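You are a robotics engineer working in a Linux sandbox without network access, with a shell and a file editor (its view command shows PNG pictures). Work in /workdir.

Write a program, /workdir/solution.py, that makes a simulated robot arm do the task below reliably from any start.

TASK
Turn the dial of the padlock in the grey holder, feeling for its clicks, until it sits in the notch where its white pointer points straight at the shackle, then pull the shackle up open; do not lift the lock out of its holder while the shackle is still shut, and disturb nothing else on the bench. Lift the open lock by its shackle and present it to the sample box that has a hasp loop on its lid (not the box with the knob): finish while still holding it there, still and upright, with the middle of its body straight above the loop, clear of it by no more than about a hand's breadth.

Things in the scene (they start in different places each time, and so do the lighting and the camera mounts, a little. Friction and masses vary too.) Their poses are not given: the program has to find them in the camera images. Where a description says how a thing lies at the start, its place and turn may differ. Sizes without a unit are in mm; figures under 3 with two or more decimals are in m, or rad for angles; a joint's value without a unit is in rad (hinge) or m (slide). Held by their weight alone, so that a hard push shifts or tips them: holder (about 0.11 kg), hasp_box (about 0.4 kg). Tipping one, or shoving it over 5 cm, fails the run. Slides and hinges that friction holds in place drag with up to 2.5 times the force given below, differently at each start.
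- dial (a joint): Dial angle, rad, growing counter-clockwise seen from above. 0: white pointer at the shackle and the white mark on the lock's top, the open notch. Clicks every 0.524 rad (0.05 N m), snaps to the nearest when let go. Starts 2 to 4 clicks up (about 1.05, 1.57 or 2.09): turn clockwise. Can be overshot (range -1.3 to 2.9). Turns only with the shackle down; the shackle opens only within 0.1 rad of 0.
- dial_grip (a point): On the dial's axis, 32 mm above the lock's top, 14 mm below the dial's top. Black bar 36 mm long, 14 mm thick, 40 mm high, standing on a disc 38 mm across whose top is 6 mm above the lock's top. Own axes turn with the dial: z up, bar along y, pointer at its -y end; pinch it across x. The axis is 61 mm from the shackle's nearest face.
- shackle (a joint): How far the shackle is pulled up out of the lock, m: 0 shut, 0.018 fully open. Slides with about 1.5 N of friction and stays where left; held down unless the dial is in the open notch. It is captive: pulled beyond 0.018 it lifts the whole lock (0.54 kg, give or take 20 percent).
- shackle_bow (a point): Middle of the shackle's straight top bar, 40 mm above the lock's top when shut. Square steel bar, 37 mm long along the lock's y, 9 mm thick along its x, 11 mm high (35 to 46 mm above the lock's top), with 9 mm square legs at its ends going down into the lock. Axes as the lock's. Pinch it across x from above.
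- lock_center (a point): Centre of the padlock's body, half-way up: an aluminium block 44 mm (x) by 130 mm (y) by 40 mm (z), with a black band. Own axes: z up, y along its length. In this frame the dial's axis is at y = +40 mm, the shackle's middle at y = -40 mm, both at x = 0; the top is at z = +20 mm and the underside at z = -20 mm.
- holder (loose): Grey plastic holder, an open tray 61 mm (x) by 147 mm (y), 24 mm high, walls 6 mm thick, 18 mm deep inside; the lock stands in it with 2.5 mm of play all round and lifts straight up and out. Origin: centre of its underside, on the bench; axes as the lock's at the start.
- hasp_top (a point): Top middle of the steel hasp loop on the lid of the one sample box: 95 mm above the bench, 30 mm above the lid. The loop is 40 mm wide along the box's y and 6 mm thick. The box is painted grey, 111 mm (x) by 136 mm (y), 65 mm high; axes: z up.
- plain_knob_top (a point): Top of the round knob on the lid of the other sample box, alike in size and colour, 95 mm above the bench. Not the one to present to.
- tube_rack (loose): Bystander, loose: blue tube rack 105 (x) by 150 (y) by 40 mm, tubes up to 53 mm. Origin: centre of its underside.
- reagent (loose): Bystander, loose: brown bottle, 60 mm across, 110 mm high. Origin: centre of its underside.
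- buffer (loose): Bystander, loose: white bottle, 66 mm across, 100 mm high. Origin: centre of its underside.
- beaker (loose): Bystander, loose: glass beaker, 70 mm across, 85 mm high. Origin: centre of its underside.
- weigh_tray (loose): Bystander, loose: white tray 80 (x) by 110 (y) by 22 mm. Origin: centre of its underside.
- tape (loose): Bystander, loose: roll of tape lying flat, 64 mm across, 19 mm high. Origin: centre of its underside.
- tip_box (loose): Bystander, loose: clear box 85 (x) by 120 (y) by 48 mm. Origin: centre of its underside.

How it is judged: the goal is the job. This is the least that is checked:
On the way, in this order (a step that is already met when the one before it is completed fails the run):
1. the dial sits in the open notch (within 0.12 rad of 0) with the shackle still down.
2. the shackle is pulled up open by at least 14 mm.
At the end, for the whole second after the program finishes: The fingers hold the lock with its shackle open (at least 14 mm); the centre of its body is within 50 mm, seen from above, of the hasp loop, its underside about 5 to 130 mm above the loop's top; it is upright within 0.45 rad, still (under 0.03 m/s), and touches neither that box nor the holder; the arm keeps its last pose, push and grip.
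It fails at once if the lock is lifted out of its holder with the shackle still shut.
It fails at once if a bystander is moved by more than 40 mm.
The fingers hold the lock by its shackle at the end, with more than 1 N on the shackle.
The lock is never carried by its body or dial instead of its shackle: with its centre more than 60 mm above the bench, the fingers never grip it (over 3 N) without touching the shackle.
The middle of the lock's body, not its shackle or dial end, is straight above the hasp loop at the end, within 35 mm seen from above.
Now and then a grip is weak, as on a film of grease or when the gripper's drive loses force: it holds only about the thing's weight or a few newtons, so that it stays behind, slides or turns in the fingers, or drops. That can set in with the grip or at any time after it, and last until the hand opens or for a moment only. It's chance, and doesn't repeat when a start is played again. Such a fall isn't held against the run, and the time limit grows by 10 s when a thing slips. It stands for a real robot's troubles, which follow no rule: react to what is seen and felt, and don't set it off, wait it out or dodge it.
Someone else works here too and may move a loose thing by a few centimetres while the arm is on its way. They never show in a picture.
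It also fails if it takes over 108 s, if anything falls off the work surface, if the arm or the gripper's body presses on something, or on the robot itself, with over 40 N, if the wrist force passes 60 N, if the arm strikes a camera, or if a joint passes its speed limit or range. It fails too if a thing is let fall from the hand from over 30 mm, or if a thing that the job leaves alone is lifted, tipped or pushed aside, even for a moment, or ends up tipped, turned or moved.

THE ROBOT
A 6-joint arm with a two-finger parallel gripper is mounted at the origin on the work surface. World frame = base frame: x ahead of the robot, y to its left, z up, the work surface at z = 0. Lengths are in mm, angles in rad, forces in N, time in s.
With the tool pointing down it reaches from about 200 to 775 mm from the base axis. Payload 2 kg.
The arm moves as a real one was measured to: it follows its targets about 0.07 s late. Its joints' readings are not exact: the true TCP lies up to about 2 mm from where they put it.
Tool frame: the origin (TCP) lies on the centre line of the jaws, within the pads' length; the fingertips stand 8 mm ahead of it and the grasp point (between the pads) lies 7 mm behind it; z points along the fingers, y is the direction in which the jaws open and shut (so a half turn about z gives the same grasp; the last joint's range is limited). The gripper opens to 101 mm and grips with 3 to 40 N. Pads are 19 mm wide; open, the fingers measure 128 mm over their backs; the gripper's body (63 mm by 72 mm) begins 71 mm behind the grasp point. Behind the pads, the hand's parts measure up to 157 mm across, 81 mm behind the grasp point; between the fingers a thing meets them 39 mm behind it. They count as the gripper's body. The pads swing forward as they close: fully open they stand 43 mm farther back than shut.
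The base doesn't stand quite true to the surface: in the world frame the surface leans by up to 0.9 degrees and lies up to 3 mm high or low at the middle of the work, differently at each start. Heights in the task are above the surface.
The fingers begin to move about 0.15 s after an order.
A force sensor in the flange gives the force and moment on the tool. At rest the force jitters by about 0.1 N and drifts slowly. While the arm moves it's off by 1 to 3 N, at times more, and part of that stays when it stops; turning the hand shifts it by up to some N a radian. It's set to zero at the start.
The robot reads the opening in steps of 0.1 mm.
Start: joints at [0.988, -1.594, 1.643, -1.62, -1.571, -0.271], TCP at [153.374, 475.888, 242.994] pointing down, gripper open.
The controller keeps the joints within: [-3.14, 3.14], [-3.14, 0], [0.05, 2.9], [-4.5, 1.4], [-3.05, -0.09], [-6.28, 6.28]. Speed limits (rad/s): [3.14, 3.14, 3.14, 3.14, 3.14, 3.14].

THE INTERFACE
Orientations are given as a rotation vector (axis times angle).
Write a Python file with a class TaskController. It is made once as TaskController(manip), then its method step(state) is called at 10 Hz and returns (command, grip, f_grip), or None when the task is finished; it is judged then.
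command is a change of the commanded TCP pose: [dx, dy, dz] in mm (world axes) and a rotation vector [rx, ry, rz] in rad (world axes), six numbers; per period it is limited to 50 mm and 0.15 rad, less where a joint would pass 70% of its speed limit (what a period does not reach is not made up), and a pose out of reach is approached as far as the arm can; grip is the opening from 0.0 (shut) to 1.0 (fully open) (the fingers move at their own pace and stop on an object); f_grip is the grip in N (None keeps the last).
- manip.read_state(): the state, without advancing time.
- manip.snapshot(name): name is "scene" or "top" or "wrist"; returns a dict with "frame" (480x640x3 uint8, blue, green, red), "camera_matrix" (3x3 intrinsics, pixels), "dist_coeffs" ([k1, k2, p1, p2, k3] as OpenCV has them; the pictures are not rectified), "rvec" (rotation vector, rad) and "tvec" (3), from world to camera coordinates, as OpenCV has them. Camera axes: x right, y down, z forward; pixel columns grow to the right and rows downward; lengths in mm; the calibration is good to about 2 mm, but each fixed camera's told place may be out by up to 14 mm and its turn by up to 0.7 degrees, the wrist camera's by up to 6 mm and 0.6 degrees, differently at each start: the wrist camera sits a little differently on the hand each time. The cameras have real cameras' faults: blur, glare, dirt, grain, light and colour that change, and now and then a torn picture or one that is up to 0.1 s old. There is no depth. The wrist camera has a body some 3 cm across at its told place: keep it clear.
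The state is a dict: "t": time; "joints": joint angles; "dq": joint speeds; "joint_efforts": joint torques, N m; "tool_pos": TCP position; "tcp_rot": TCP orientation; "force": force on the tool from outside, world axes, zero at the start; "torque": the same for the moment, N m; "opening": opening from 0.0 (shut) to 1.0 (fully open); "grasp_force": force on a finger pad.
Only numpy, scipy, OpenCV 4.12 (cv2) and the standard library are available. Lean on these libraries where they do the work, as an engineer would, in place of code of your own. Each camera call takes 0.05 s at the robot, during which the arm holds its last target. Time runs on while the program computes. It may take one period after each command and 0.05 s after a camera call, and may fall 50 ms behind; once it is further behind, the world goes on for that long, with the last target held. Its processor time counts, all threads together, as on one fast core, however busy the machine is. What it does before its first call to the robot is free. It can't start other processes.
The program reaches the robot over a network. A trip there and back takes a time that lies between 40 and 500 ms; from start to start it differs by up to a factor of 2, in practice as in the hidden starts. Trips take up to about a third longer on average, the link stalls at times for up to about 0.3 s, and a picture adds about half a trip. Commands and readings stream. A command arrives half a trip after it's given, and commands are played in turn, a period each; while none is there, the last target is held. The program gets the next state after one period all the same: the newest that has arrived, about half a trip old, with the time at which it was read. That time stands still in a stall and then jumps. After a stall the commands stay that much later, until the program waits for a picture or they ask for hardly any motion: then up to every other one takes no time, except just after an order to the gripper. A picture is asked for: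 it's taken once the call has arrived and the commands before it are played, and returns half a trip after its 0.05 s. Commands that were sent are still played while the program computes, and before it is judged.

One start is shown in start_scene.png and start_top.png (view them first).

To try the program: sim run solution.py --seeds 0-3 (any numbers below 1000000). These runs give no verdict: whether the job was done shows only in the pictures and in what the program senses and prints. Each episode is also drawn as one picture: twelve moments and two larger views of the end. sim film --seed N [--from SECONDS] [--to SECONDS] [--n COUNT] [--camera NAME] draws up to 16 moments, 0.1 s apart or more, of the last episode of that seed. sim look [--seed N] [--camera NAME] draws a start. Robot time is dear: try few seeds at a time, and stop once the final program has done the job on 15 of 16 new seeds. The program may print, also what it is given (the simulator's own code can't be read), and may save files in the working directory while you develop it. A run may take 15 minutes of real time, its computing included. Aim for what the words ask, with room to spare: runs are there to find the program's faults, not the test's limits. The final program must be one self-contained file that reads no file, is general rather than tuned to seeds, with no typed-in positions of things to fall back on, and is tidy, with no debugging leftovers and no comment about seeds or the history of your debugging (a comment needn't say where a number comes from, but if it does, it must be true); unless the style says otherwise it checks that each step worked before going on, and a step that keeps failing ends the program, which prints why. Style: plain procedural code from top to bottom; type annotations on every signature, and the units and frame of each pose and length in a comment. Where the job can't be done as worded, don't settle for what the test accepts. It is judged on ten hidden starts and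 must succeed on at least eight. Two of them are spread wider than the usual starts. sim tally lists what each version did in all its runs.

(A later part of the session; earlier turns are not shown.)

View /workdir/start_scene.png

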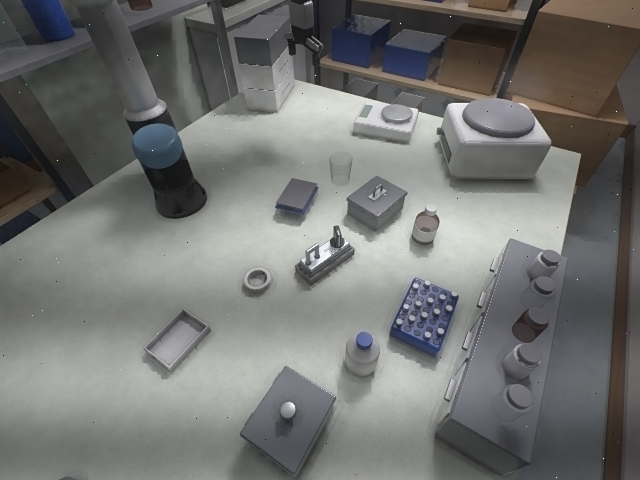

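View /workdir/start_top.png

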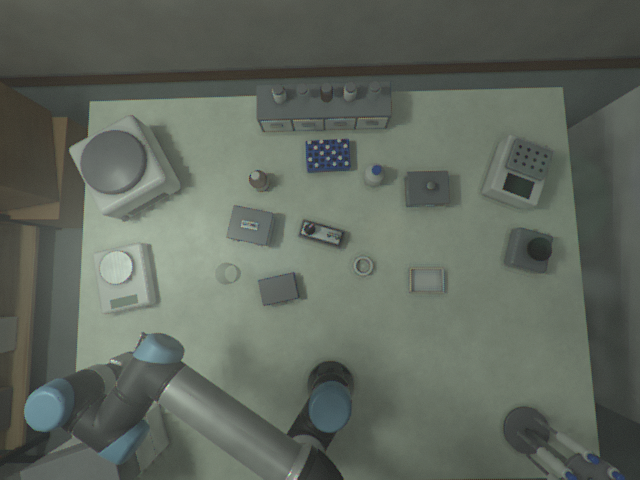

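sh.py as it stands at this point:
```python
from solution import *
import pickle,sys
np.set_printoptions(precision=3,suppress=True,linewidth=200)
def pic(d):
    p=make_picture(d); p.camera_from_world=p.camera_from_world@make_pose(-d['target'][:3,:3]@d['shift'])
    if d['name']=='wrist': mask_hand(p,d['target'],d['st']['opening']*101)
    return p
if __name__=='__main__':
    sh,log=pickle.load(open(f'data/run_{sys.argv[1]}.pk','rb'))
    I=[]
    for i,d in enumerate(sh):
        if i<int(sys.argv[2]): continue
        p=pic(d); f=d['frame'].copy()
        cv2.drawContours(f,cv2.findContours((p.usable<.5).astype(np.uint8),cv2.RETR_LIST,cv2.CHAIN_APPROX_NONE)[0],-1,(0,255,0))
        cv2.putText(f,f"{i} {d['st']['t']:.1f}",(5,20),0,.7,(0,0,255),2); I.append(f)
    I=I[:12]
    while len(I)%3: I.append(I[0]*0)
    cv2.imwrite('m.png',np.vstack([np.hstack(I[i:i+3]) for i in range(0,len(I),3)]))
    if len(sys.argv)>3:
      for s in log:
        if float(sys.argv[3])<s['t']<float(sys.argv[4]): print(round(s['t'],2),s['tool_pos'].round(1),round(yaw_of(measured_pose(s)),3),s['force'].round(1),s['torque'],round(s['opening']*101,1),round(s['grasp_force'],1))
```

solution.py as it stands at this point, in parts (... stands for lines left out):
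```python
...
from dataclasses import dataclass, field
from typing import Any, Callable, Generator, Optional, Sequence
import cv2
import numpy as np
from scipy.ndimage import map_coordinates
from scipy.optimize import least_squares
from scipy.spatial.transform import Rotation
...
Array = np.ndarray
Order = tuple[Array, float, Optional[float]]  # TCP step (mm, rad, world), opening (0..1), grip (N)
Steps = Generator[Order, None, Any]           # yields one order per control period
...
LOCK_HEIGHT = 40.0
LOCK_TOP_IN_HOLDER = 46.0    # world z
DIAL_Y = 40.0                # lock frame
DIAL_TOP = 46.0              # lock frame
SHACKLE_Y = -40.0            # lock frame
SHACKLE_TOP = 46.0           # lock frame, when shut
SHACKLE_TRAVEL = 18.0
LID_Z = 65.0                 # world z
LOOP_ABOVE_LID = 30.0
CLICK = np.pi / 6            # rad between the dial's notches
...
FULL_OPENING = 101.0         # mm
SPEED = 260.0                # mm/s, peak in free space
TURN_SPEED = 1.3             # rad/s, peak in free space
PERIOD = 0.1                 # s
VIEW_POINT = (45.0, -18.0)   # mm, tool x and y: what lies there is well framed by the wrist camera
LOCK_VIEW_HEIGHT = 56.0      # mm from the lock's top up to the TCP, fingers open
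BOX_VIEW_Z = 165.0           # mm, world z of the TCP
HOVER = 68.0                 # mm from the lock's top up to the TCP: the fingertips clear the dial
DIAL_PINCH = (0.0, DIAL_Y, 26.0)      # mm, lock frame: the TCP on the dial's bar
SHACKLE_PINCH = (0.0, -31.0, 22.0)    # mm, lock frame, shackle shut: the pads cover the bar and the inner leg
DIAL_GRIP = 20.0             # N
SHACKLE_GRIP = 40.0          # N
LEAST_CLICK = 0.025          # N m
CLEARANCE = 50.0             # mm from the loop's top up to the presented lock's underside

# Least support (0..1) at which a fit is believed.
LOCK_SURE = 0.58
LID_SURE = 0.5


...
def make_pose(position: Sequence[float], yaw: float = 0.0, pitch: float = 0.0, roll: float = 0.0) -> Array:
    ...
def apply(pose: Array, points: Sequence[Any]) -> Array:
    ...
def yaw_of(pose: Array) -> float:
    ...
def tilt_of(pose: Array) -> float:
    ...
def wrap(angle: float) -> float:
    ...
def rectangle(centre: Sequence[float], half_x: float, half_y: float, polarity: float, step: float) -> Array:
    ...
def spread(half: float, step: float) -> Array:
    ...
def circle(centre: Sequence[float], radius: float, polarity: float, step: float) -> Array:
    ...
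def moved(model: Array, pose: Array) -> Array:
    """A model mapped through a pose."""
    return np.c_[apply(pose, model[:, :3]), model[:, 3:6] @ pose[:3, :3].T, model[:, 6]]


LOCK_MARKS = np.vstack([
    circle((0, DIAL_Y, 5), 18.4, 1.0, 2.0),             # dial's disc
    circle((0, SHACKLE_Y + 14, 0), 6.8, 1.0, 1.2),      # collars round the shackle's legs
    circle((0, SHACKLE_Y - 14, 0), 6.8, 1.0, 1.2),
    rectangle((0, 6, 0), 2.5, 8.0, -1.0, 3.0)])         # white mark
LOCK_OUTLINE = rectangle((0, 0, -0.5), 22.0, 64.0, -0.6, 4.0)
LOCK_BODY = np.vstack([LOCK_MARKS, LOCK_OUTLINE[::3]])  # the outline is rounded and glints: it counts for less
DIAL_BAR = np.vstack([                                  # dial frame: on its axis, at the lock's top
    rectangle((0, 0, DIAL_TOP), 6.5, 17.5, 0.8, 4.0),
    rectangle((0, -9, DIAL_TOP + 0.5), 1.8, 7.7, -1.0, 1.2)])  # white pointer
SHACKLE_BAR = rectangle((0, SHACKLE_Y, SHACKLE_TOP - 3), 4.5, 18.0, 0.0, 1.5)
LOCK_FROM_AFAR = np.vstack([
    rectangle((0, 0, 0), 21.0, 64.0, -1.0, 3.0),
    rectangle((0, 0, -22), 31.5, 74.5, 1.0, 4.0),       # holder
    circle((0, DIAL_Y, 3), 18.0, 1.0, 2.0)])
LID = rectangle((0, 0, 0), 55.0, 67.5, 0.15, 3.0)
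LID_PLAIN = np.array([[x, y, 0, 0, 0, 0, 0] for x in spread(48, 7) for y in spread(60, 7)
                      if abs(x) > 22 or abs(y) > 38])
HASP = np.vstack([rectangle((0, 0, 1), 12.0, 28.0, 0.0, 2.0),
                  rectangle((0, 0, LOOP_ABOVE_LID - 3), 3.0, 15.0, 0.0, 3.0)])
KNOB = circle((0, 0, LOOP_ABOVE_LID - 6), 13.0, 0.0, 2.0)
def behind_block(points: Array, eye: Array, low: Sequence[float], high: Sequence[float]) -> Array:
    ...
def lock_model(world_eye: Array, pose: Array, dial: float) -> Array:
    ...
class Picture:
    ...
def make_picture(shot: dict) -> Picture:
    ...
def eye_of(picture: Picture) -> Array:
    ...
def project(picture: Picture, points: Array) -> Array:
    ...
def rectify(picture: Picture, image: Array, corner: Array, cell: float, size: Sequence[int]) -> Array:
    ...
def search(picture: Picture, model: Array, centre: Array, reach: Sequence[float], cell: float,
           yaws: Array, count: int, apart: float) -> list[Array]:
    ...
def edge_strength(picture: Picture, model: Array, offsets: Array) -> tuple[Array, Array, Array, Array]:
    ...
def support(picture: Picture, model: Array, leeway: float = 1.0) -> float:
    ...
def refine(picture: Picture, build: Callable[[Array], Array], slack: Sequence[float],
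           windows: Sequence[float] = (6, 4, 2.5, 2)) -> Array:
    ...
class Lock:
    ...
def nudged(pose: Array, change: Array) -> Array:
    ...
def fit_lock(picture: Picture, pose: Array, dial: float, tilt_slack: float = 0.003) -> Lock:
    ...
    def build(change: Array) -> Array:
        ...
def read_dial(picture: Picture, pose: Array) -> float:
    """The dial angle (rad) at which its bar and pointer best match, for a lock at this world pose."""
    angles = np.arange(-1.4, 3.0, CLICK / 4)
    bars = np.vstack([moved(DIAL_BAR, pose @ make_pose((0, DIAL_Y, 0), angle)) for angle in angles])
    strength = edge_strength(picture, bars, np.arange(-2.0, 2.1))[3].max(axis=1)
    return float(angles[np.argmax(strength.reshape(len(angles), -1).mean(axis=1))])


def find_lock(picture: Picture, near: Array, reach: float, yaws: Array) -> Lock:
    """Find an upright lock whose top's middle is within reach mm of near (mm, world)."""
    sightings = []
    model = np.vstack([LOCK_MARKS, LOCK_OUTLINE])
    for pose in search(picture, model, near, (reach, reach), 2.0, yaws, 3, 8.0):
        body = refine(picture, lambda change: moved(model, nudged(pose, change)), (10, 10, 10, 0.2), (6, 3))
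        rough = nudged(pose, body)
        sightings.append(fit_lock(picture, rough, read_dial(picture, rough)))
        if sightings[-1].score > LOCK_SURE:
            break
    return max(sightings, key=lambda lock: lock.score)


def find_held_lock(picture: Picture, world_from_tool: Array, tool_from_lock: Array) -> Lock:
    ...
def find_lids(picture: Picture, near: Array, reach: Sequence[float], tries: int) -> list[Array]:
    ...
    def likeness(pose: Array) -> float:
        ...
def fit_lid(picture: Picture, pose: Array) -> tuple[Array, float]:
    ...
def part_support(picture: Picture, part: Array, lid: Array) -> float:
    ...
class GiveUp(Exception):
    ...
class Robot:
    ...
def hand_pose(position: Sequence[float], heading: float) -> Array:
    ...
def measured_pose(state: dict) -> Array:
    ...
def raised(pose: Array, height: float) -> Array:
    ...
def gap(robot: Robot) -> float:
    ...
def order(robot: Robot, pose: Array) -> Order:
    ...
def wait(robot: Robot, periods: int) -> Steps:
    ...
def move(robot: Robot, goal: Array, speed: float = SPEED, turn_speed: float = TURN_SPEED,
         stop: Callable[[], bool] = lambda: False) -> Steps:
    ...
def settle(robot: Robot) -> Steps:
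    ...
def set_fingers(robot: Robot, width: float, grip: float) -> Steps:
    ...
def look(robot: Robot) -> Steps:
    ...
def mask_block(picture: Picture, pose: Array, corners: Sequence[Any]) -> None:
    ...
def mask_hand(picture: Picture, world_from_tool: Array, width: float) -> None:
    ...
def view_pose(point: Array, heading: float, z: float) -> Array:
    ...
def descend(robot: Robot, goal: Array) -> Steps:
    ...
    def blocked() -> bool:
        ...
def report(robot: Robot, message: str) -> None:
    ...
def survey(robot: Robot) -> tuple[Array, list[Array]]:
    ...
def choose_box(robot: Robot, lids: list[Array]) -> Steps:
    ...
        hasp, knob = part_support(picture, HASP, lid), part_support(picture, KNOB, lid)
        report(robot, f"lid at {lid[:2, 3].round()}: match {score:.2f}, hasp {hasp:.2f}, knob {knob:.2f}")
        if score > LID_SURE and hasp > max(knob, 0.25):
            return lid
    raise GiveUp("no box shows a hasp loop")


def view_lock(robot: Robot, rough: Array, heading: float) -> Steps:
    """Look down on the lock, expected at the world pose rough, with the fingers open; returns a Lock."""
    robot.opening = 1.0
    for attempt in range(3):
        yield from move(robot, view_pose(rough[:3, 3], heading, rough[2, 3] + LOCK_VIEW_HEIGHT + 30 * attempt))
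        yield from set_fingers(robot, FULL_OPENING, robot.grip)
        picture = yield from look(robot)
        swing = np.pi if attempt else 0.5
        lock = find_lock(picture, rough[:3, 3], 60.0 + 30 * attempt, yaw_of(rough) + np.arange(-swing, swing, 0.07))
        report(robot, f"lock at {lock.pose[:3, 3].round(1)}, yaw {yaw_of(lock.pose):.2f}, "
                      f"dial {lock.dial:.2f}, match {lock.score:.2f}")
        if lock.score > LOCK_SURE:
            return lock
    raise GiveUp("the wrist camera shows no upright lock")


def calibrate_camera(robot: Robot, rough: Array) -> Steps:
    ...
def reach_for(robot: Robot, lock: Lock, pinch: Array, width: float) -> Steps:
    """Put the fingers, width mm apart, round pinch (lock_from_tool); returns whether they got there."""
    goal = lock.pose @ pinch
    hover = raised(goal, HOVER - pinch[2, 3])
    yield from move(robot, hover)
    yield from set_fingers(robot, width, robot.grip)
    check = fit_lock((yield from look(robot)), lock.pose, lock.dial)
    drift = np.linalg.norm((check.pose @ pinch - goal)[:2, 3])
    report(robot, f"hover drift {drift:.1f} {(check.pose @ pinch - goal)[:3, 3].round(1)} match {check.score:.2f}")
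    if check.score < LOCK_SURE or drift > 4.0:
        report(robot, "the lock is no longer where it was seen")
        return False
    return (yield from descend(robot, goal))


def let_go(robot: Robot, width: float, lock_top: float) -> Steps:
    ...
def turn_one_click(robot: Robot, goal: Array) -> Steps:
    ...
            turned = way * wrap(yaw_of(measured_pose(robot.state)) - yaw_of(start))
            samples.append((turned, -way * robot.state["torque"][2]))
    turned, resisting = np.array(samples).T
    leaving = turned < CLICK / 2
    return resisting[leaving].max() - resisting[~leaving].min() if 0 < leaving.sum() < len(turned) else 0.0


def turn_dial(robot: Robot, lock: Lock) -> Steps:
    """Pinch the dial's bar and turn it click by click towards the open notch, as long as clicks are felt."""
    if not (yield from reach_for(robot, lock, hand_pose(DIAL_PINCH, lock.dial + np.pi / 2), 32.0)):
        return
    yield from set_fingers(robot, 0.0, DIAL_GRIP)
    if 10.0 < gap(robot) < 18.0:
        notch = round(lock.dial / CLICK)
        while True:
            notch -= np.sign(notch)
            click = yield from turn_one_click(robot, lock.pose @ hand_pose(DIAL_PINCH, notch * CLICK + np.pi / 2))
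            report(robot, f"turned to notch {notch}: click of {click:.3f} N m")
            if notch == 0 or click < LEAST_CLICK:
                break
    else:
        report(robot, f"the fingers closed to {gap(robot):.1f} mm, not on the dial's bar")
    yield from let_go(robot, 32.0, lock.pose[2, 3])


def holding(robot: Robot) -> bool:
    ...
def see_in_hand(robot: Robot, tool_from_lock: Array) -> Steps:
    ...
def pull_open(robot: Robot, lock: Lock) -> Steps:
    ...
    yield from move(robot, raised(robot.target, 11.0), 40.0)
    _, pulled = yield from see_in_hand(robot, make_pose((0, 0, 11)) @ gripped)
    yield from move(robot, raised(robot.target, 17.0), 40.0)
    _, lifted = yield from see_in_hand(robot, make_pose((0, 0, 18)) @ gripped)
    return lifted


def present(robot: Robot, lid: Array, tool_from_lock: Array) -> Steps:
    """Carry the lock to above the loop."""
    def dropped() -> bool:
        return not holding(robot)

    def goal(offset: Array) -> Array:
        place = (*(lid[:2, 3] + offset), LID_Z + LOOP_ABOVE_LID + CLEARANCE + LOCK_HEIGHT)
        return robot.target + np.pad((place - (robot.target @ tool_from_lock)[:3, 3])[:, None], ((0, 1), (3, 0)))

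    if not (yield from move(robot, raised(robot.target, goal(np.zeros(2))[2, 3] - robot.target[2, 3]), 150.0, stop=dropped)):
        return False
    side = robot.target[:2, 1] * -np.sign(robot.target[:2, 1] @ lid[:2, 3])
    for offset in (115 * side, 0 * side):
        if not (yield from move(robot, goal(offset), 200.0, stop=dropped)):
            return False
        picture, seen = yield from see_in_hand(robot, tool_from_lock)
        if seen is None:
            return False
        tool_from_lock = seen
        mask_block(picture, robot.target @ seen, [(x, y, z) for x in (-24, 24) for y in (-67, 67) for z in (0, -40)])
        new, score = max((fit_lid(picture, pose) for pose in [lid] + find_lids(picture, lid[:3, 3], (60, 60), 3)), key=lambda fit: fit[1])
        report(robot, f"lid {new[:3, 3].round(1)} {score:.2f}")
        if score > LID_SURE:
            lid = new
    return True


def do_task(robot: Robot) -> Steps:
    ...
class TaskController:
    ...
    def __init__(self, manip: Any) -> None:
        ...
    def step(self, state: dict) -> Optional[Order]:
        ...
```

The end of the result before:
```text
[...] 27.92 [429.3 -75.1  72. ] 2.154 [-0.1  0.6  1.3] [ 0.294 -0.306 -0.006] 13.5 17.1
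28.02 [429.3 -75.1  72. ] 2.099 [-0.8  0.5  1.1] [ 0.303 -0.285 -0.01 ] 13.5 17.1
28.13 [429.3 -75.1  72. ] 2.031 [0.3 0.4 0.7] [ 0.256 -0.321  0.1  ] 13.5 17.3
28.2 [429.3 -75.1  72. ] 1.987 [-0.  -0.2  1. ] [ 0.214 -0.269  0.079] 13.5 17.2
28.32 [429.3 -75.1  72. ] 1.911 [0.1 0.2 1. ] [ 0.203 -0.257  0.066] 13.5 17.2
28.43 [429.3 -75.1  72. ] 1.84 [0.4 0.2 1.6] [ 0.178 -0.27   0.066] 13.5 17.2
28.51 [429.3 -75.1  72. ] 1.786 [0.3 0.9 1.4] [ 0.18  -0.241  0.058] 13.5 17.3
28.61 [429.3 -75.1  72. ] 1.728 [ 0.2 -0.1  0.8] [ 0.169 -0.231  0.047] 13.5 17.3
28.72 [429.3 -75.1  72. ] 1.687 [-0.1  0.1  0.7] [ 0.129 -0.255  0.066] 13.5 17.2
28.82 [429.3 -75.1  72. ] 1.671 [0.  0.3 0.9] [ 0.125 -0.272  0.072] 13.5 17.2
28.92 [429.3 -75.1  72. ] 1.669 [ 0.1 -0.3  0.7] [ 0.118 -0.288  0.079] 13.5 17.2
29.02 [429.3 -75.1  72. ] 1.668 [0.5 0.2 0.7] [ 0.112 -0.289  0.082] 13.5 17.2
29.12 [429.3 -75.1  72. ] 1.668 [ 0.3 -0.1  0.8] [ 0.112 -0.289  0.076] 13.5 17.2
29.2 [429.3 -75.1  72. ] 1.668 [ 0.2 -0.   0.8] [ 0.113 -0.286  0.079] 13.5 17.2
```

```bash
cd /workdir; python3 - <<'E'
s=open('p1.py').read()
s=s.replace("HOVER = 68.0                 # mm from the lock's top up to the TCP: the fingertips clear the dial","HOVER = 78.0                 # mm from the lock's top up to the TCP: the fingertips clear an open shackle")
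s=s.replace("LEAST_CLICK = 0.025          # N m\n","LEAST_CLICK = 0.04           # N m\nDIAL_PRESS = 12.0            # N downwards, so that the light holder does not turn with the dial\n")
s=s.replace("""SHACKLE_BAR = rectangle((0, SHACKLE_Y, SHACKLE_TOP - 3), 4.5, 18.0, 0.0, 1.5)
""","""SHACKLE_BAR = rectangle((0, SHACKLE_Y, SHACKLE_TOP - 3), 4.5, 18.0, 0.0, 1.5)
LANDING = np.array([[x, y, 0, 0, 0, 0, 0] for x in spread(70, 6) for y in spread(105, 6)])  # bare bench
""")
s=s.replace('''def find_lock(picture: Picture, near: Array, reach: float, yaws: Array) -> Lock:
    """Find an upright lock whose top's middle is within reach mm of near (mm, world)."""
''','''def find_lock(picture: Picture, near: Array, reach: float, yaws: Array, tilt_slack: float) -> Lock:
    """Find a roughly upright lock whose top's middle is within reach mm of near (mm, world)."""
''')
s=s.replace('''        sightings.append(fit_lock(picture, rough, read_dial(picture, rough)))
''','''        sightings.append(fit_lock(picture, rough, read_dial(picture, rough), tilt_slack))
''')
open('p1.py','w').write(s)

s=open('p2.py').read()
s=s.replace('''def view_lock(robot: Robot, rough: Array, heading: float) -> Steps:''','''def view_lock(robot: Robot, rough: Array, heading: float, tilt_slack: float = 0.003) -> Steps:''')
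s=s.replace("np.arange(-swing, swing, 0.07))","np.arange(-swing, swing, 0.07), tilt_slack)")
s=s.replace("hover = raised(goal, HOVER - pinch[2, 3])","hover = lock.pose @ raised(pinch, HOVER - pinch[2, 3])")
a=s.index("def turn_dial("); b=s.index("class TaskController")
s=s[:a]+'''def press_down(robot: Robot, unloaded: float) -> Steps:
    """Creep downwards until the hand presses with DIAL_PRESS; unloaded is the z force (N) read without contact."""
    for _ in range(20):
        missing = DIAL_PRESS - (robot.state["force"][2] - unloaded)
        if missing < 2.0:
            return
        yield order(robot, raised(robot.target, -0.012 * min(missing, DIAL_PRESS)))


def turn_dial(robot: Robot, lock: Lock) -> Steps:
    """Pinch the dial's bar and turn it click by click towards the open notch, as long as clicks are felt."""
    if not (yield from reach_for(robot, lock, hand_pose(DIAL_PINCH, lock.dial + np.pi / 2), 32.0)):
        return
    unloaded = robot.state["force"][2]
    yield from set_fingers(robot, 0.0, DIAL_GRIP)
    if 10.0 < gap(robot) < 18.0:
        notch = round(lock.dial / CLICK)
        while True:
            notch -= np.sign(notch)
            yield from press_down(robot, unloaded)
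            goal = hand_pose(robot.target[:3, 3], yaw_of(lock.pose) + notch * CLICK + np.pi / 2)
            click = yield from turn_one_click(robot, goal)
            report(robot, f"turned to notch {notch}: click of {click:.3f} N m")
            if notch == 0 or click < LEAST_CLICK:
                break
    else:
        report(robot, f"the fingers closed to {gap(robot):.1f} mm, not on the dial's bar")
    yield from let_go(robot, 32.0, lock.pose[2, 3])


def holding(robot: Robot) -> bool:
    """Whether the fingers are as far apart as the shackle is thick."""
    return 5.0 < gap(robot) < 13.0


def see_in_hand(robot: Robot, tool_from_lock: Array) -> Steps:
    """Look at the lock in the fingers; returns the picture and its tool_from_lock, or None for that if unseen."""
    for _ in range(2):
        picture = yield from look(robot)
        lock = find_held_lock(picture, robot.target, tool_from_lock)
        seen = np.linalg.inv(robot.target) @ lock.pose
        report(robot, f"in hand {seen[:3, 3].round(1)} tilt {tilt_of(lock.pose):.2f} dial {lock.dial:.2f} match {lock.score:.2f} gap {gap(robot):.1f}")
        if lock.score > LOCK_SURE or not holding(robot):
            break
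    return picture, seen if lock.score > LOCK_SURE and holding(robot) else None


def pull_open(robot: Robot, lock: Lock) -> Steps:
    """Pinch the shackle, pull it open and take the lock's weight; returns tool_from_lock, or None."""
    pinch = hand_pose(SHACKLE_PINCH, np.pi / 2)
    if not (yield from reach_for(robot, lock, pinch, 28.0)):
        return None
    yield from set_fingers(robot, 0.0, SHACKLE_GRIP)
    _, gripped = yield from see_in_hand(robot, np.linalg.inv(pinch))
    yield from move(robot, raised(robot.target, 11.0), 40.0)
    _, pulled = yield from see_in_hand(robot, make_pose((0, 0, 11)) @ gripped)
    yield from move(robot, raised(robot.target, 17.0), 40.0)
    _, lifted = yield from see_in_hand(robot, make_pose((0, 0, 18)) @ gripped)
    return lifted
'''+s[s.index("\n\ndef present("):]
open('p2.py','w').write(s)
# dev-only fault injection
s=open('dev.txt').read()
s=s.replace("        return o\n","""        if o is not None and FAULT:
            r=s.c.robot
            if not hasattr(s,'t0') and r.grip>35 and r.opening==0 and st['opening']<.1: s.t0=st['t']
            if hasattr(s,'t0') and not hasattr(s,'done'):
                if r.opening>0 : s.done=1
                elif FAULT[0]<st['t']-s.t0<FAULT[0]+FAULT[1]:
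                    if not hasattr(s,'said'): s.said=1; print('FAULT',st['t'])
                    o=(o[0],.14 if FAULT[2]==0 else o[1],FAULT[2] or 3.)
        return o
""")
open('dev.txt','w').write(s)
E
cat > go.sh <<'E'
cat p1.py p2.py > solution.py; (cat solution.py; echo "FAULT=${F:-None}"; cat dev.txt) > dev.py
for s in "$@"; do rm -f data/last.pk; sim run dev.py --seeds $s | grep -v '^1 run'; mv data/last.pk data/run_$s.pk; done
E
F="(8,99,3)" bash go.sh 2; F="(7.5,99,0)" bash go.sh 3;  python3 sh.py 2 3 19 27
```

```text
seed 2: ran (49.49 s, 1.12 s of it while the program computed)
  peaks (forces smoothed over 0.04 s; joint_speed as a share of its limit): {'wrist_N': 12.19, 'joint_speed': 0.54}; upsets: ['hasp_box was moved 19 mm at 5.0 s']
  printed:
      5.7 s  lid at [ 501. -383.]: match 0.71, hasp 0.60, knob 0.19
      8.6 s  lock at [598.8 -51.3  43.3], yaw -0.07, dial 1.08, match 0.69
     11.2 s  lock at [593.7 -57.9  44.1], yaw -0.07, dial 1.04, match 0.70
     13.7 s  lock at [600.  -63.1  42.8], yaw -0.07, dial 1.04, match 0.69
     13.7 s  wrist camera is off by [ 5.8 -1.2 -2.6] mm, misfit 0.1 mm
     16.4 s  hover drift 0.9 [-0.9  0.2  3. ] match 0.70
     24.1 s  turned to notch 1: click of 0.123 N m
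     26.1 s  turned to notch 0: click of 0.117 N m
     30.6 s  lock at [599.5 -57.1  46.2], yaw -0.09, dial -0.01, match 0.69
     32.9 s  hover drift 0.2 [ 0.1 -0.2  0. ] match 0.72
     36.4 s  in hand [30.9 -0.1 21.6] tilt 0.01 dial 0.01 match 0.70 gap 8.1
     37.8 s  in hand [30.9 -0.3 32.7] tilt 0.01 dial 0.01 match 0.72 gap 7.9
     39.6 s  in hand [31.  -0.7 40.1] tilt 0.01 dial 0.01 match 0.72 gap 7.9
     44.0 s  in hand [31.3 -0.5 39.6] tilt 0.01 dial 0.01 match 0.68 gap 7.9
     44.0 s  lid [ 505.5 -378.9   61.4] 0.64
    FAULT 44.6333
     47.5 s  in hand [10.4  0.2 76.1] tilt 0.34 dial 0.01 match 0.68 gap 8.7
     47.5 s  lid [ 504.4 -377.9   62.9] 0.71
seed 2 drawn, picture: /workdir/pics/film_12_2.png
seed 3: ran (53.68 s, 0.72 s of it while the program computed)
  peaks (forces smoothed over 0.04 s; joint_speed as a share of its limit): {'wrist_N': 14.9, 'joint_speed': 0.43}; upsets: ['hasp_box was moved 25 mm at 5.6 s']
  printed:
      3.2 s  lid at [457. 363.]: match 0.72, hasp 0.22, knob 0.79
      7.0 s  lid at [ 602. -236.]: match 0.68, hasp 0.65, knob 0.29
     10.5 s  lock at [ 433.6 -114.4   44.1], yaw 0.09, dial 2.15, match 0.75
     13.2 s  lock at [ 432.8 -113.9   42.7], yaw 0.09, dial 2.14, match 0.78
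     15.8 s  lock at [ 432.5 -115.3   43.4], yaw 0.10, dial 2.09, match 0.80
     15.8 s  wrist camera is off by [ 0.6  0.5 -2.6] mm, misfit 0.2 mm
     19.6 s  hover drift 0.5 [ 0.2  0.5 -0. ] match 0.77
     26.9 s  turned to notch 3: click of 0.102 N m
     28.4 s  turned to notch 2: click of 0.129 N m
     30.0 s  turned to notch 1: click of 0.124 N m
     31.5 s  turned to notch 0: click of 0.122 N m
     36.2 s  lock at [ 433.7 -115.6   44.4], yaw 0.08, dial 0.00, match 0.79
     38.5 s  hover drift 0.1 [-0.1  0.1  1.4] match 0.80
     42.0 s  in hand [31.4  0.5 20.3] tilt 0.01 dial 0.01 match 0.80 gap 8.1
     43.6 s  in hand [31.5  0.2 31.2] tilt 0.01 dial 0.01 match 0.80 gap 7.9
     45.4 s  in hand [31.  -0.  39.9] tilt 0.02 dial 0.02 match 0.79 gap 7.9
    FAULT 49.3083
     49.9 s  in hand [-1.8  0.6 43.2] tilt 0.54 dial -0.19 match 0.27 gap 14.2
seed 3 drawn, picture: /workdir/pics/film_13_3.png
19.16 [602.2 -17.4  71.4] 2.535 [-0.4  2.   0.2] [-0.013 -0.009  0.023] 32.0 0.0
19.25 [602.2 -17.4  71.4] 2.535 [-0.4  1.9  0.3] [-0.016 -0.004  0.023] 32.0 0.0
19.37 [602.2 -17.4  71.4] 2.535 [-0.3  1.6  0.3] [-0.015 -0.001  0.023] 32.0 0.0
19.46 [602.2 -17.4  71.4] 2.535 [-0.1  1.9  0.2] [-0.02  -0.009  0.024] 29.0 0.0
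19.56 [602.2 -17.4  71.4] 2.535 [-0.4  2.   0.1] [-0.016 -0.001  0.026] 16.4 0.0
19.66 [602.3 -17.4  71.5] 2.535 [-0.5  1.5  1.9] [-0.062  0.002  0.028] 13.5 17.9
19.76 [602.3 -17.4  71.5] 2.535 [-0.6  1.4  2.2] [-0.066 -0.01   0.028] 13.5 17.9
19.87 [602.3 -17.4  71.5] 2.535 [-0.7  1.7  1.9] [-0.064 -0.006  0.023] 13.5 17.9
19.95 [602.3 -17.4  71.5] 2.535 [-0.4  1.4  1.8] [-0.073 -0.012  0.025] 13.5 17.9
20.06 [602.3 -17.4  71.5] 2.535 [-0.6  1.5  1.9] [-0.064 -0.009  0.03 ] 13.5 17.9
20.15 [602.3 -17.4  71.5] 2.535 [-0.6  1.5  1.7] [-0.063 -0.009  0.027] 13.5 17.9
20.25 [602.3 -17.4  71.5] 2.535 [-0.8  1.5  2.8] [-0.055  0.073  0.022] 13.5 17.9
20.35 [602.4 -17.4  71.5] 2.535 [-1.6  1.6  4.2] [0.001 0.306 0.029] 13.5 18.2
20.47 [602.4 -17.4  71.5] 2.535 [-2.4  1.9  5.6] [0.043 0.562 0.023] 13.5 18.5
20.56 [602.4 -17.4  71.5] 2.535 [-2.4  1.9  7.2] [0.082 0.651 0.025] 13.5 18.6
20.67 [602.5 -17.4  71.4] 2.535 [-2.9  1.8  8.2] [0.122 0.767 0.018] 13.5 18.8
20.74 [602.5 -17.4  71.4] 2.535 [-3.3  1.9  9.2] [0.138 0.824 0.02 ] 13.5 18.9
20.87 [602.6 -17.4  71.4] 2.535 [-3.3  1.8 10.2] [0.171 0.906 0.018] 13.5 19.0
20.95 [602.6 -17.4  71.4] 2.535 [-3.4  2.  10.7] [0.188 0.955 0.019] 13.5 19.1
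21.07 [602.6 -17.5  71.4] 2.535 [-3.6  2.2 11.4] [0.201 0.998 0.017] 13.5 19.2
21.13 [602.6 -17.5  71.4] 2.535 [-3.8  2.2 11.7] [0.212 1.019 0.021] 13.5 19.3
21.26 [602.6 -17.5  71.4] 2.535 [-3.7  2.3 12. ] [0.22  1.05  0.013] 13.5 19.3
21.37 [602.7 -17.5  71.4] 2.531 [-3.3  2.1 11.5] [0.186 0.89  0.043] 13.5 19.3
21.47 [602.8 -17.5  71.4] 2.514 [-1.4  1.5 10.1] [0.06  0.258 0.094] 13.5 19.2
21.57 [602.9 -17.5  71.4] 2.475 [0.1 1.1 9.1] [ 0.023 -0.155  0.097] 13.5 19.2
21.66 [602.9 -17.5  71.4] 2.424 [-0.1  1.4 10. ] [ 0.029 -0.097  0.092] 13.5 19.1
21.77 [602.9 -17.5  71.4] 2.355 [-0.2  1.   9.7] [ 0.044 -0.01   0.054] 13.5 19.1
21.87 [602.9 -17.5  71.4] 2.291 [-0.   0.7  9.9] [0.053 0.051 0.039] 13.5 19.1
21.97 [602.9 -17.5  71.4] 2.226 [-0.8  0.7 10.1] [0.05  0.063 0.031] 13.5 19.0
22.04 [602.9 -17.5  71.4] 2.178 [-0.6  1.   9.6] [0.04  0.086 0.025] 13.5 19.0
22.13 [602.9 -17.5  71.4] 2.12 [-0.6  0.9 10.5] [0.041 0.104 0.005] 13.5 19.0
22.26 [602.9 -17.5  71.4] 2.058 [-0.4  0.5  9.9] [ 0.036  0.087 -0.012] 13.5 19.0
22.37 [602.9 -17.5  71.4] 2.029 [-0.1  0.7  9.9] [ 0.027  0.024 -0.022] 13.5 18.9
22.44 [602.9 -17.5  71.4] 2.021 [-0.5  0.1  9.6] [ 0.03   0.023 -0.026] 13.5 18.9
22.56 [602.9 -17.5  71.4] 2.02 [-0.4  0.5  9.6] [ 0.023  0.018 -0.019] 13.5 18.9
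22.65 [602.9 -17.5  71.4] 2.02 [-0.4  0.4  9.6] [ 0.02   0.012 -0.017] 13.5 18.9
22.73 [602.9 -17.5  71.4] 2.02 [-0.5  0.6  9.8] [ 0.023  0.008 -0.024] 13.5 18.9
22.86 [602.9 -17.5  71.4] 2.02 [-0.4  0.5  9.7] [ 0.019  0.014 -0.014] 13.5 18.9
22.96 [602.9 -17.5  71.4] 2.02 [-0.7  0.5  9.4] [ 0.014  0.02  -0.022] 13.5 18.9
23.07 [602.9 -17.5  71.4] 2.02 [-0.4  0.6  9.6] [ 0.021  0.006 -0.018] 13.5 18.9
23.16 [602.9 -17.5  71.4] 2.02 [-0.5  0.4  9.7] [ 0.017  0.013 -0.021] 13.5 18.9
23.27 [602.9 -17.5  71.4] 2.02 [-0.3  0.4  9.6] [ 0.018  0.014 -0.02 ] 13.5 18.9
23.36 [602.9 -17.5  71.4] 2.02 [-0.3  0.5  9.6] [ 0.015  0.019 -0.017] 13.5 18.9
23.46 [602.9 -17.5  71.4] 2.02 [-0.4  0.4  9.7] [ 0.022  0.016 -0.023] 13.5 18.9
23.53 [602.9 -17.5  71.4] 2.02 [-0.2  0.4  9.7] [ 0.017  0.017 -0.018] 13.5 18.9
23.67 [602.9 -17.5  71.4] 2.02 [-0.6  0.4  9.7] [ 0.023  0.015 -0.021] 13.5 18.9
23.74 [602.9 -17.5  71.4] 2.02 [-0.5  0.6  9.7] [ 0.014  0.013 -0.023] 13.5 18.9
23.87 [602.9 -17.5  71.4] 2.02 [-0.4  0.3  9.7] [ 0.019  0.015 -0.025] 13.5 18.9
23.93 [602.9 -17.5  71.4] 2.02 [-0.5  0.3  9.6] [ 0.017  0.01  -0.017] 13.5 18.9
24.06 [602.9 -17.5  71.4] 2.02 [-0.5  0.3  9.8] [ 0.021  0.01  -0.026] 13.5 18.9
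24.16 [602.9 -17.5  71.4] 2.02 [-0.5  0.5  9.9] [ 0.023  0.02  -0.022] 13.5 18.9
24.24 [602.9 -17.5  71.4] 2.02 [-0.4  0.5  9.7] [ 0.016  0.019 -0.022] 13.5 18.9
24.37 [602.9 -17.5  71.4] 2.02 [-0.3  0.4  9.7] [ 0.011  0.015 -0.02 ] 13.5 18.9
24.47 [602.9 -17.5  71.4] 2.02 [-0.5  0.3  9.9] [ 0.022  0.05  -0.024] 13.5 18.9
24.56 [602.9 -17.5  71.4] 2.02 [-0.5  0.5 10.4] [ 0.031  0.106 -0.023] 13.5 19.0
24.67 [602.9 -17.5  71.4] 2.02 [-0.9  0.3 10.9] [ 0.044  0.165 -0.018] 13.5 19.1
24.77 [602.9 -17.5  71.3] 2.02 [-1.1  0.5 11.2] [ 0.055  0.223 -0.018] 13.5 19.2
24.86 [602.9 -17.5  71.3] 2.02 [-1.2  0.4 11.6] [ 0.062  0.276 -0.023] 13.5 19.2
24.97 [602.9 -17.5  71.3] 2.016 [-1.3  0.9 11.6] [ 0.069  0.306 -0.014] 13.5 19.2
25.06 [602.9 -17.5  71.3] 2.0 [-1.2  0.9 11.3] [0.061 0.307 0.026] 13.5 19.3
25.06 [602.9 -17.5  71.3] 2.0 [-1.2  0.9 11.3] [0.061 0.307 0.026] 13.5 19.3
25.25 [603.  -17.5  71.3] 1.912 [-0.1  0.6 10.6] [0.06  0.074 0.075] 13.5 19.4
25.36 [603.  -17.5  71.3] 1.858 [-0.6  0.5 11. ] [0.054 0.084 0.061] 13.5 19.3
25.44 [603.  -17.6  71.3] 1.814 [-0.5  0.5 11.1] [0.025 0.106 0.049] 13.5 19.3
25.55 [603.  -17.6  71.3] 1.744 [-0.6  0.3 11.4] [0.016 0.139 0.019] 13.5 19.3
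25.66 [602.9 -17.6  71.3] 1.673 [-0.3  0.2 11.8] [0.019 0.188 0.006] 13.5 19.3
25.75 [602.9 -17.6  71.3] 1.613 [-0.5 -0.  12. ] [ 0.028  0.2   -0.003] 13.5 19.3
25.84 [602.9 -17.6  71.3] 1.56 [-0.8  0.3 11.3] [ 0.031  0.236 -0.017] 13.5 19.3
25.95 [602.9 -17.6  71.3] 1.517 [-0.8  0.2 11.4] [ 0.041  0.259 -0.026] 13.5 19.3
26.07 [602.9 -17.6  71.3] 1.499 [-0.6  0.2 11.6] [ 0.036  0.256 -0.041] 13.5 19.3
26.15 [602.9 -17.6  71.3] 1.496 [-0.6  0.1 11.3] [ 0.041  0.266 -0.036] 13.5 19.3
26.27 [602.9 -17.6  71.3] 1.496 [-0.7  0.  11.4] [ 0.039  0.26  -0.038] 13.5 19.3
26.35 [602.9 -17.6  71.3] 1.496 [-0.6 -0.2 11.6] [ 0.037  0.264 -0.042] 13.5 19.3
26.47 [602.9 -17.6  71.3] 1.496 [-0.8 -0.  11.7] [ 0.038  0.262 -0.041] 13.5 19.3
26.56 [602.3 -17.4  70.5] 1.496 [-0.1 -0.3  0.1] [-0.002  0.007 -0.006] 22.8 0.0
26.67 [602.2 -17.4  70.3] 1.496 [ 0.  -0.6  0.2] [-0.007 -0.015 -0.008] 32.0 0.0
26.76 [602.2 -17.4  70.3] 1.496 [ 0.2 -0.4  0.2] [-0.003 -0.011 -0.001] 32.0 0.0
26.83 [602.2 -17.4  70.3] 1.496 [ 0.2 -0.5  0.2] [-0.005 -0.014 -0.01 ] 32.0 0.0
26.96 [602.2 -17.4  70.3] 1.496 [-0.3 -0.4  0.2] [ 0.001 -0.011 -0.006] 32.0 0.0
```

```bash
cd /workdir; sim film --seed 3 --from 49 --to 53 --n 8 --camera wrist; sim film --seed 2 --from 44.4 --to 48 --n 8 --camera wrist;  python3 sh.py 2 3 44 48
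```

```text
picture: /workdir/pics/part_0_3.png
picture: /workdir/pics/part_1_2.png
44.02 [ 383.6 -403.   224.6] 1.476 [ 0.3  0.1 -5.4] [-0.093  0.039  0.012] 7.9 35.4
44.63 [ 383.6 -402.9  224.6] 1.476 [ 0.4  0.6 -5.6] [-0.096  0.009 -0.   ] 7.9 35.4
44.74 [ 383.6 -402.9  224.6] 1.476 [ 0.1  0.5 -5.5] [-0.094  0.008  0.003] 7.9 35.4
44.85 [ 383.7 -402.8  224.6] 1.476 [-0.5  0.5 -5.4] [-0.072  0.164  0.014] 7.9 35.4
44.95 [ 386.1 -403.1  224.7] 1.476 [-1.9  0.3 -2.2] [0.121 0.628 0.01 ] 8.9 2.2
45.05 [ 394.1 -403.5  224.6] 1.476 [-1.2  0.8 -4.9] [0.095 0.083 0.006] 8.9 3.0
45.13 [ 405.7 -404.3  224.6] 1.476 [-0.8  0.1 -4.5] [-0.09   0.205 -0.003] 8.9 2.9
45.24 [ 425.7 -405.6  224.6] 1.476 [-1.9 -0.9 -5.5] [-0.179  0.178 -0.001] 8.9 3.0
45.33 [ 442.3 -406.6  224.5] 1.476 [-0.7  0.6 -6.1] [-0.117 -0.102  0.006] 8.8 3.1
45.45 [ 467.1 -407.9  224.3] 1.476 [ 0.2  0.7 -5.4] [ 0.042 -0.031 -0.   ] 8.8 3.0
45.49 [ 474.8 -408.3  224.2] 1.477 [ 0.1  0.3 -6.4] [ 0.097 -0.197 -0.001] 8.8 3.1
45.64 [ 495.8 -409.5  224. ] 1.477 [ 0.8 -0.4 -5.4] [-0.023 -0.26   0.009] 8.8 3.3
45.72 [ 500.6 -409.7  224. ] 1.477 [ 0.6  0.3 -5.2] [ 0.011 -0.167  0.007] 8.8 3.0
45.84 [ 502.8 -409.9  223.9] 1.477 [ 0.1  0.5 -5.4] [-0.035 -0.063  0.008] 8.8 3.0
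45.93 [ 502.7 -409.9  224. ] 1.476 [-0.3  0.4 -5.5] [-0.022  0.008  0.002] 8.7 3.0
46.03 [ 502.7 -409.9  224. ] 1.476 [-0.3  0.4 -5.3] [0.045 0.012 0.008] 8.7 3.0
46.12 [ 502.7 -409.9  224. ] 1.476 [-0.3  0.5 -5.6] [ 0.037 -0.015  0.006] 8.7 3.0
46.25 [ 502.7 -409.9  224. ] 1.476 [-0.2  0.4 -5.3] [ 0.015 -0.024 -0.002] 8.7 3.0
46.34 [ 502.7 -409.9  224. ] 1.476 [-0.2  0.4 -5.7] [ 0.038 -0.006  0.004] 8.7 3.0
46.45 [ 502.7 -409.9  224. ] 1.476 [-0.2  0.5 -5.3] [ 0.025 -0.009  0.003] 8.7 3.0
46.53 [ 502.7 -409.9  224. ] 1.476 [ 0.1  0.1 -5.5] [ 0.026 -0.002  0.01 ] 8.7 3.0
46.65 [ 502.7 -409.9  224. ] 1.476 [-0.1  0.5 -5.4] [ 0.036 -0.01   0.002] 8.7 3.0
46.74 [ 502.7 -409.9  224. ] 1.476 [-0.1  0.4 -5.7] [ 0.024 -0.01   0.009] 8.7 3.0
46.85 [ 502.7 -409.9  224. ] 1.476 [-0.1  0.5 -5.5] [ 0.035 -0.005 -0.001] 8.7 3.0
46.95 [ 502.7 -409.9  224. ] 1.476 [-0.1  0.5 -5.4] [ 0.027 -0.007  0.006] 8.7 3.0
47.03 [ 502.7 -409.9  224. ] 1.476 [-0.3  0.2 -5.6] [ 0.024 -0.015  0.002] 8.7 3.0
47.11 [ 502.7 -409.9  224. ] 1.476 [-0.1  0.6 -5.4] [ 0.036 -0.006  0.001] 8.7 3.0
47.24 [ 502.7 -409.9  224. ] 1.476 [-0.4  0.3 -5.3] [ 0.023 -0.009  0.008] 8.7 3.0
47.33 [ 502.7 -409.9  224. ] 1.476 [-0.   0.5 -5.3] [ 0.029 -0.008  0.003] 8.7 3.0
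47.45 [ 502.7 -409.9  224. ] 1.476 [-0.   0.4 -5.4] [ 0.029 -0.004  0.01 ] 8.7 3.0
```

View /workdir/pics/part_0_3.png

View /workdir/pics/part_1_2.png

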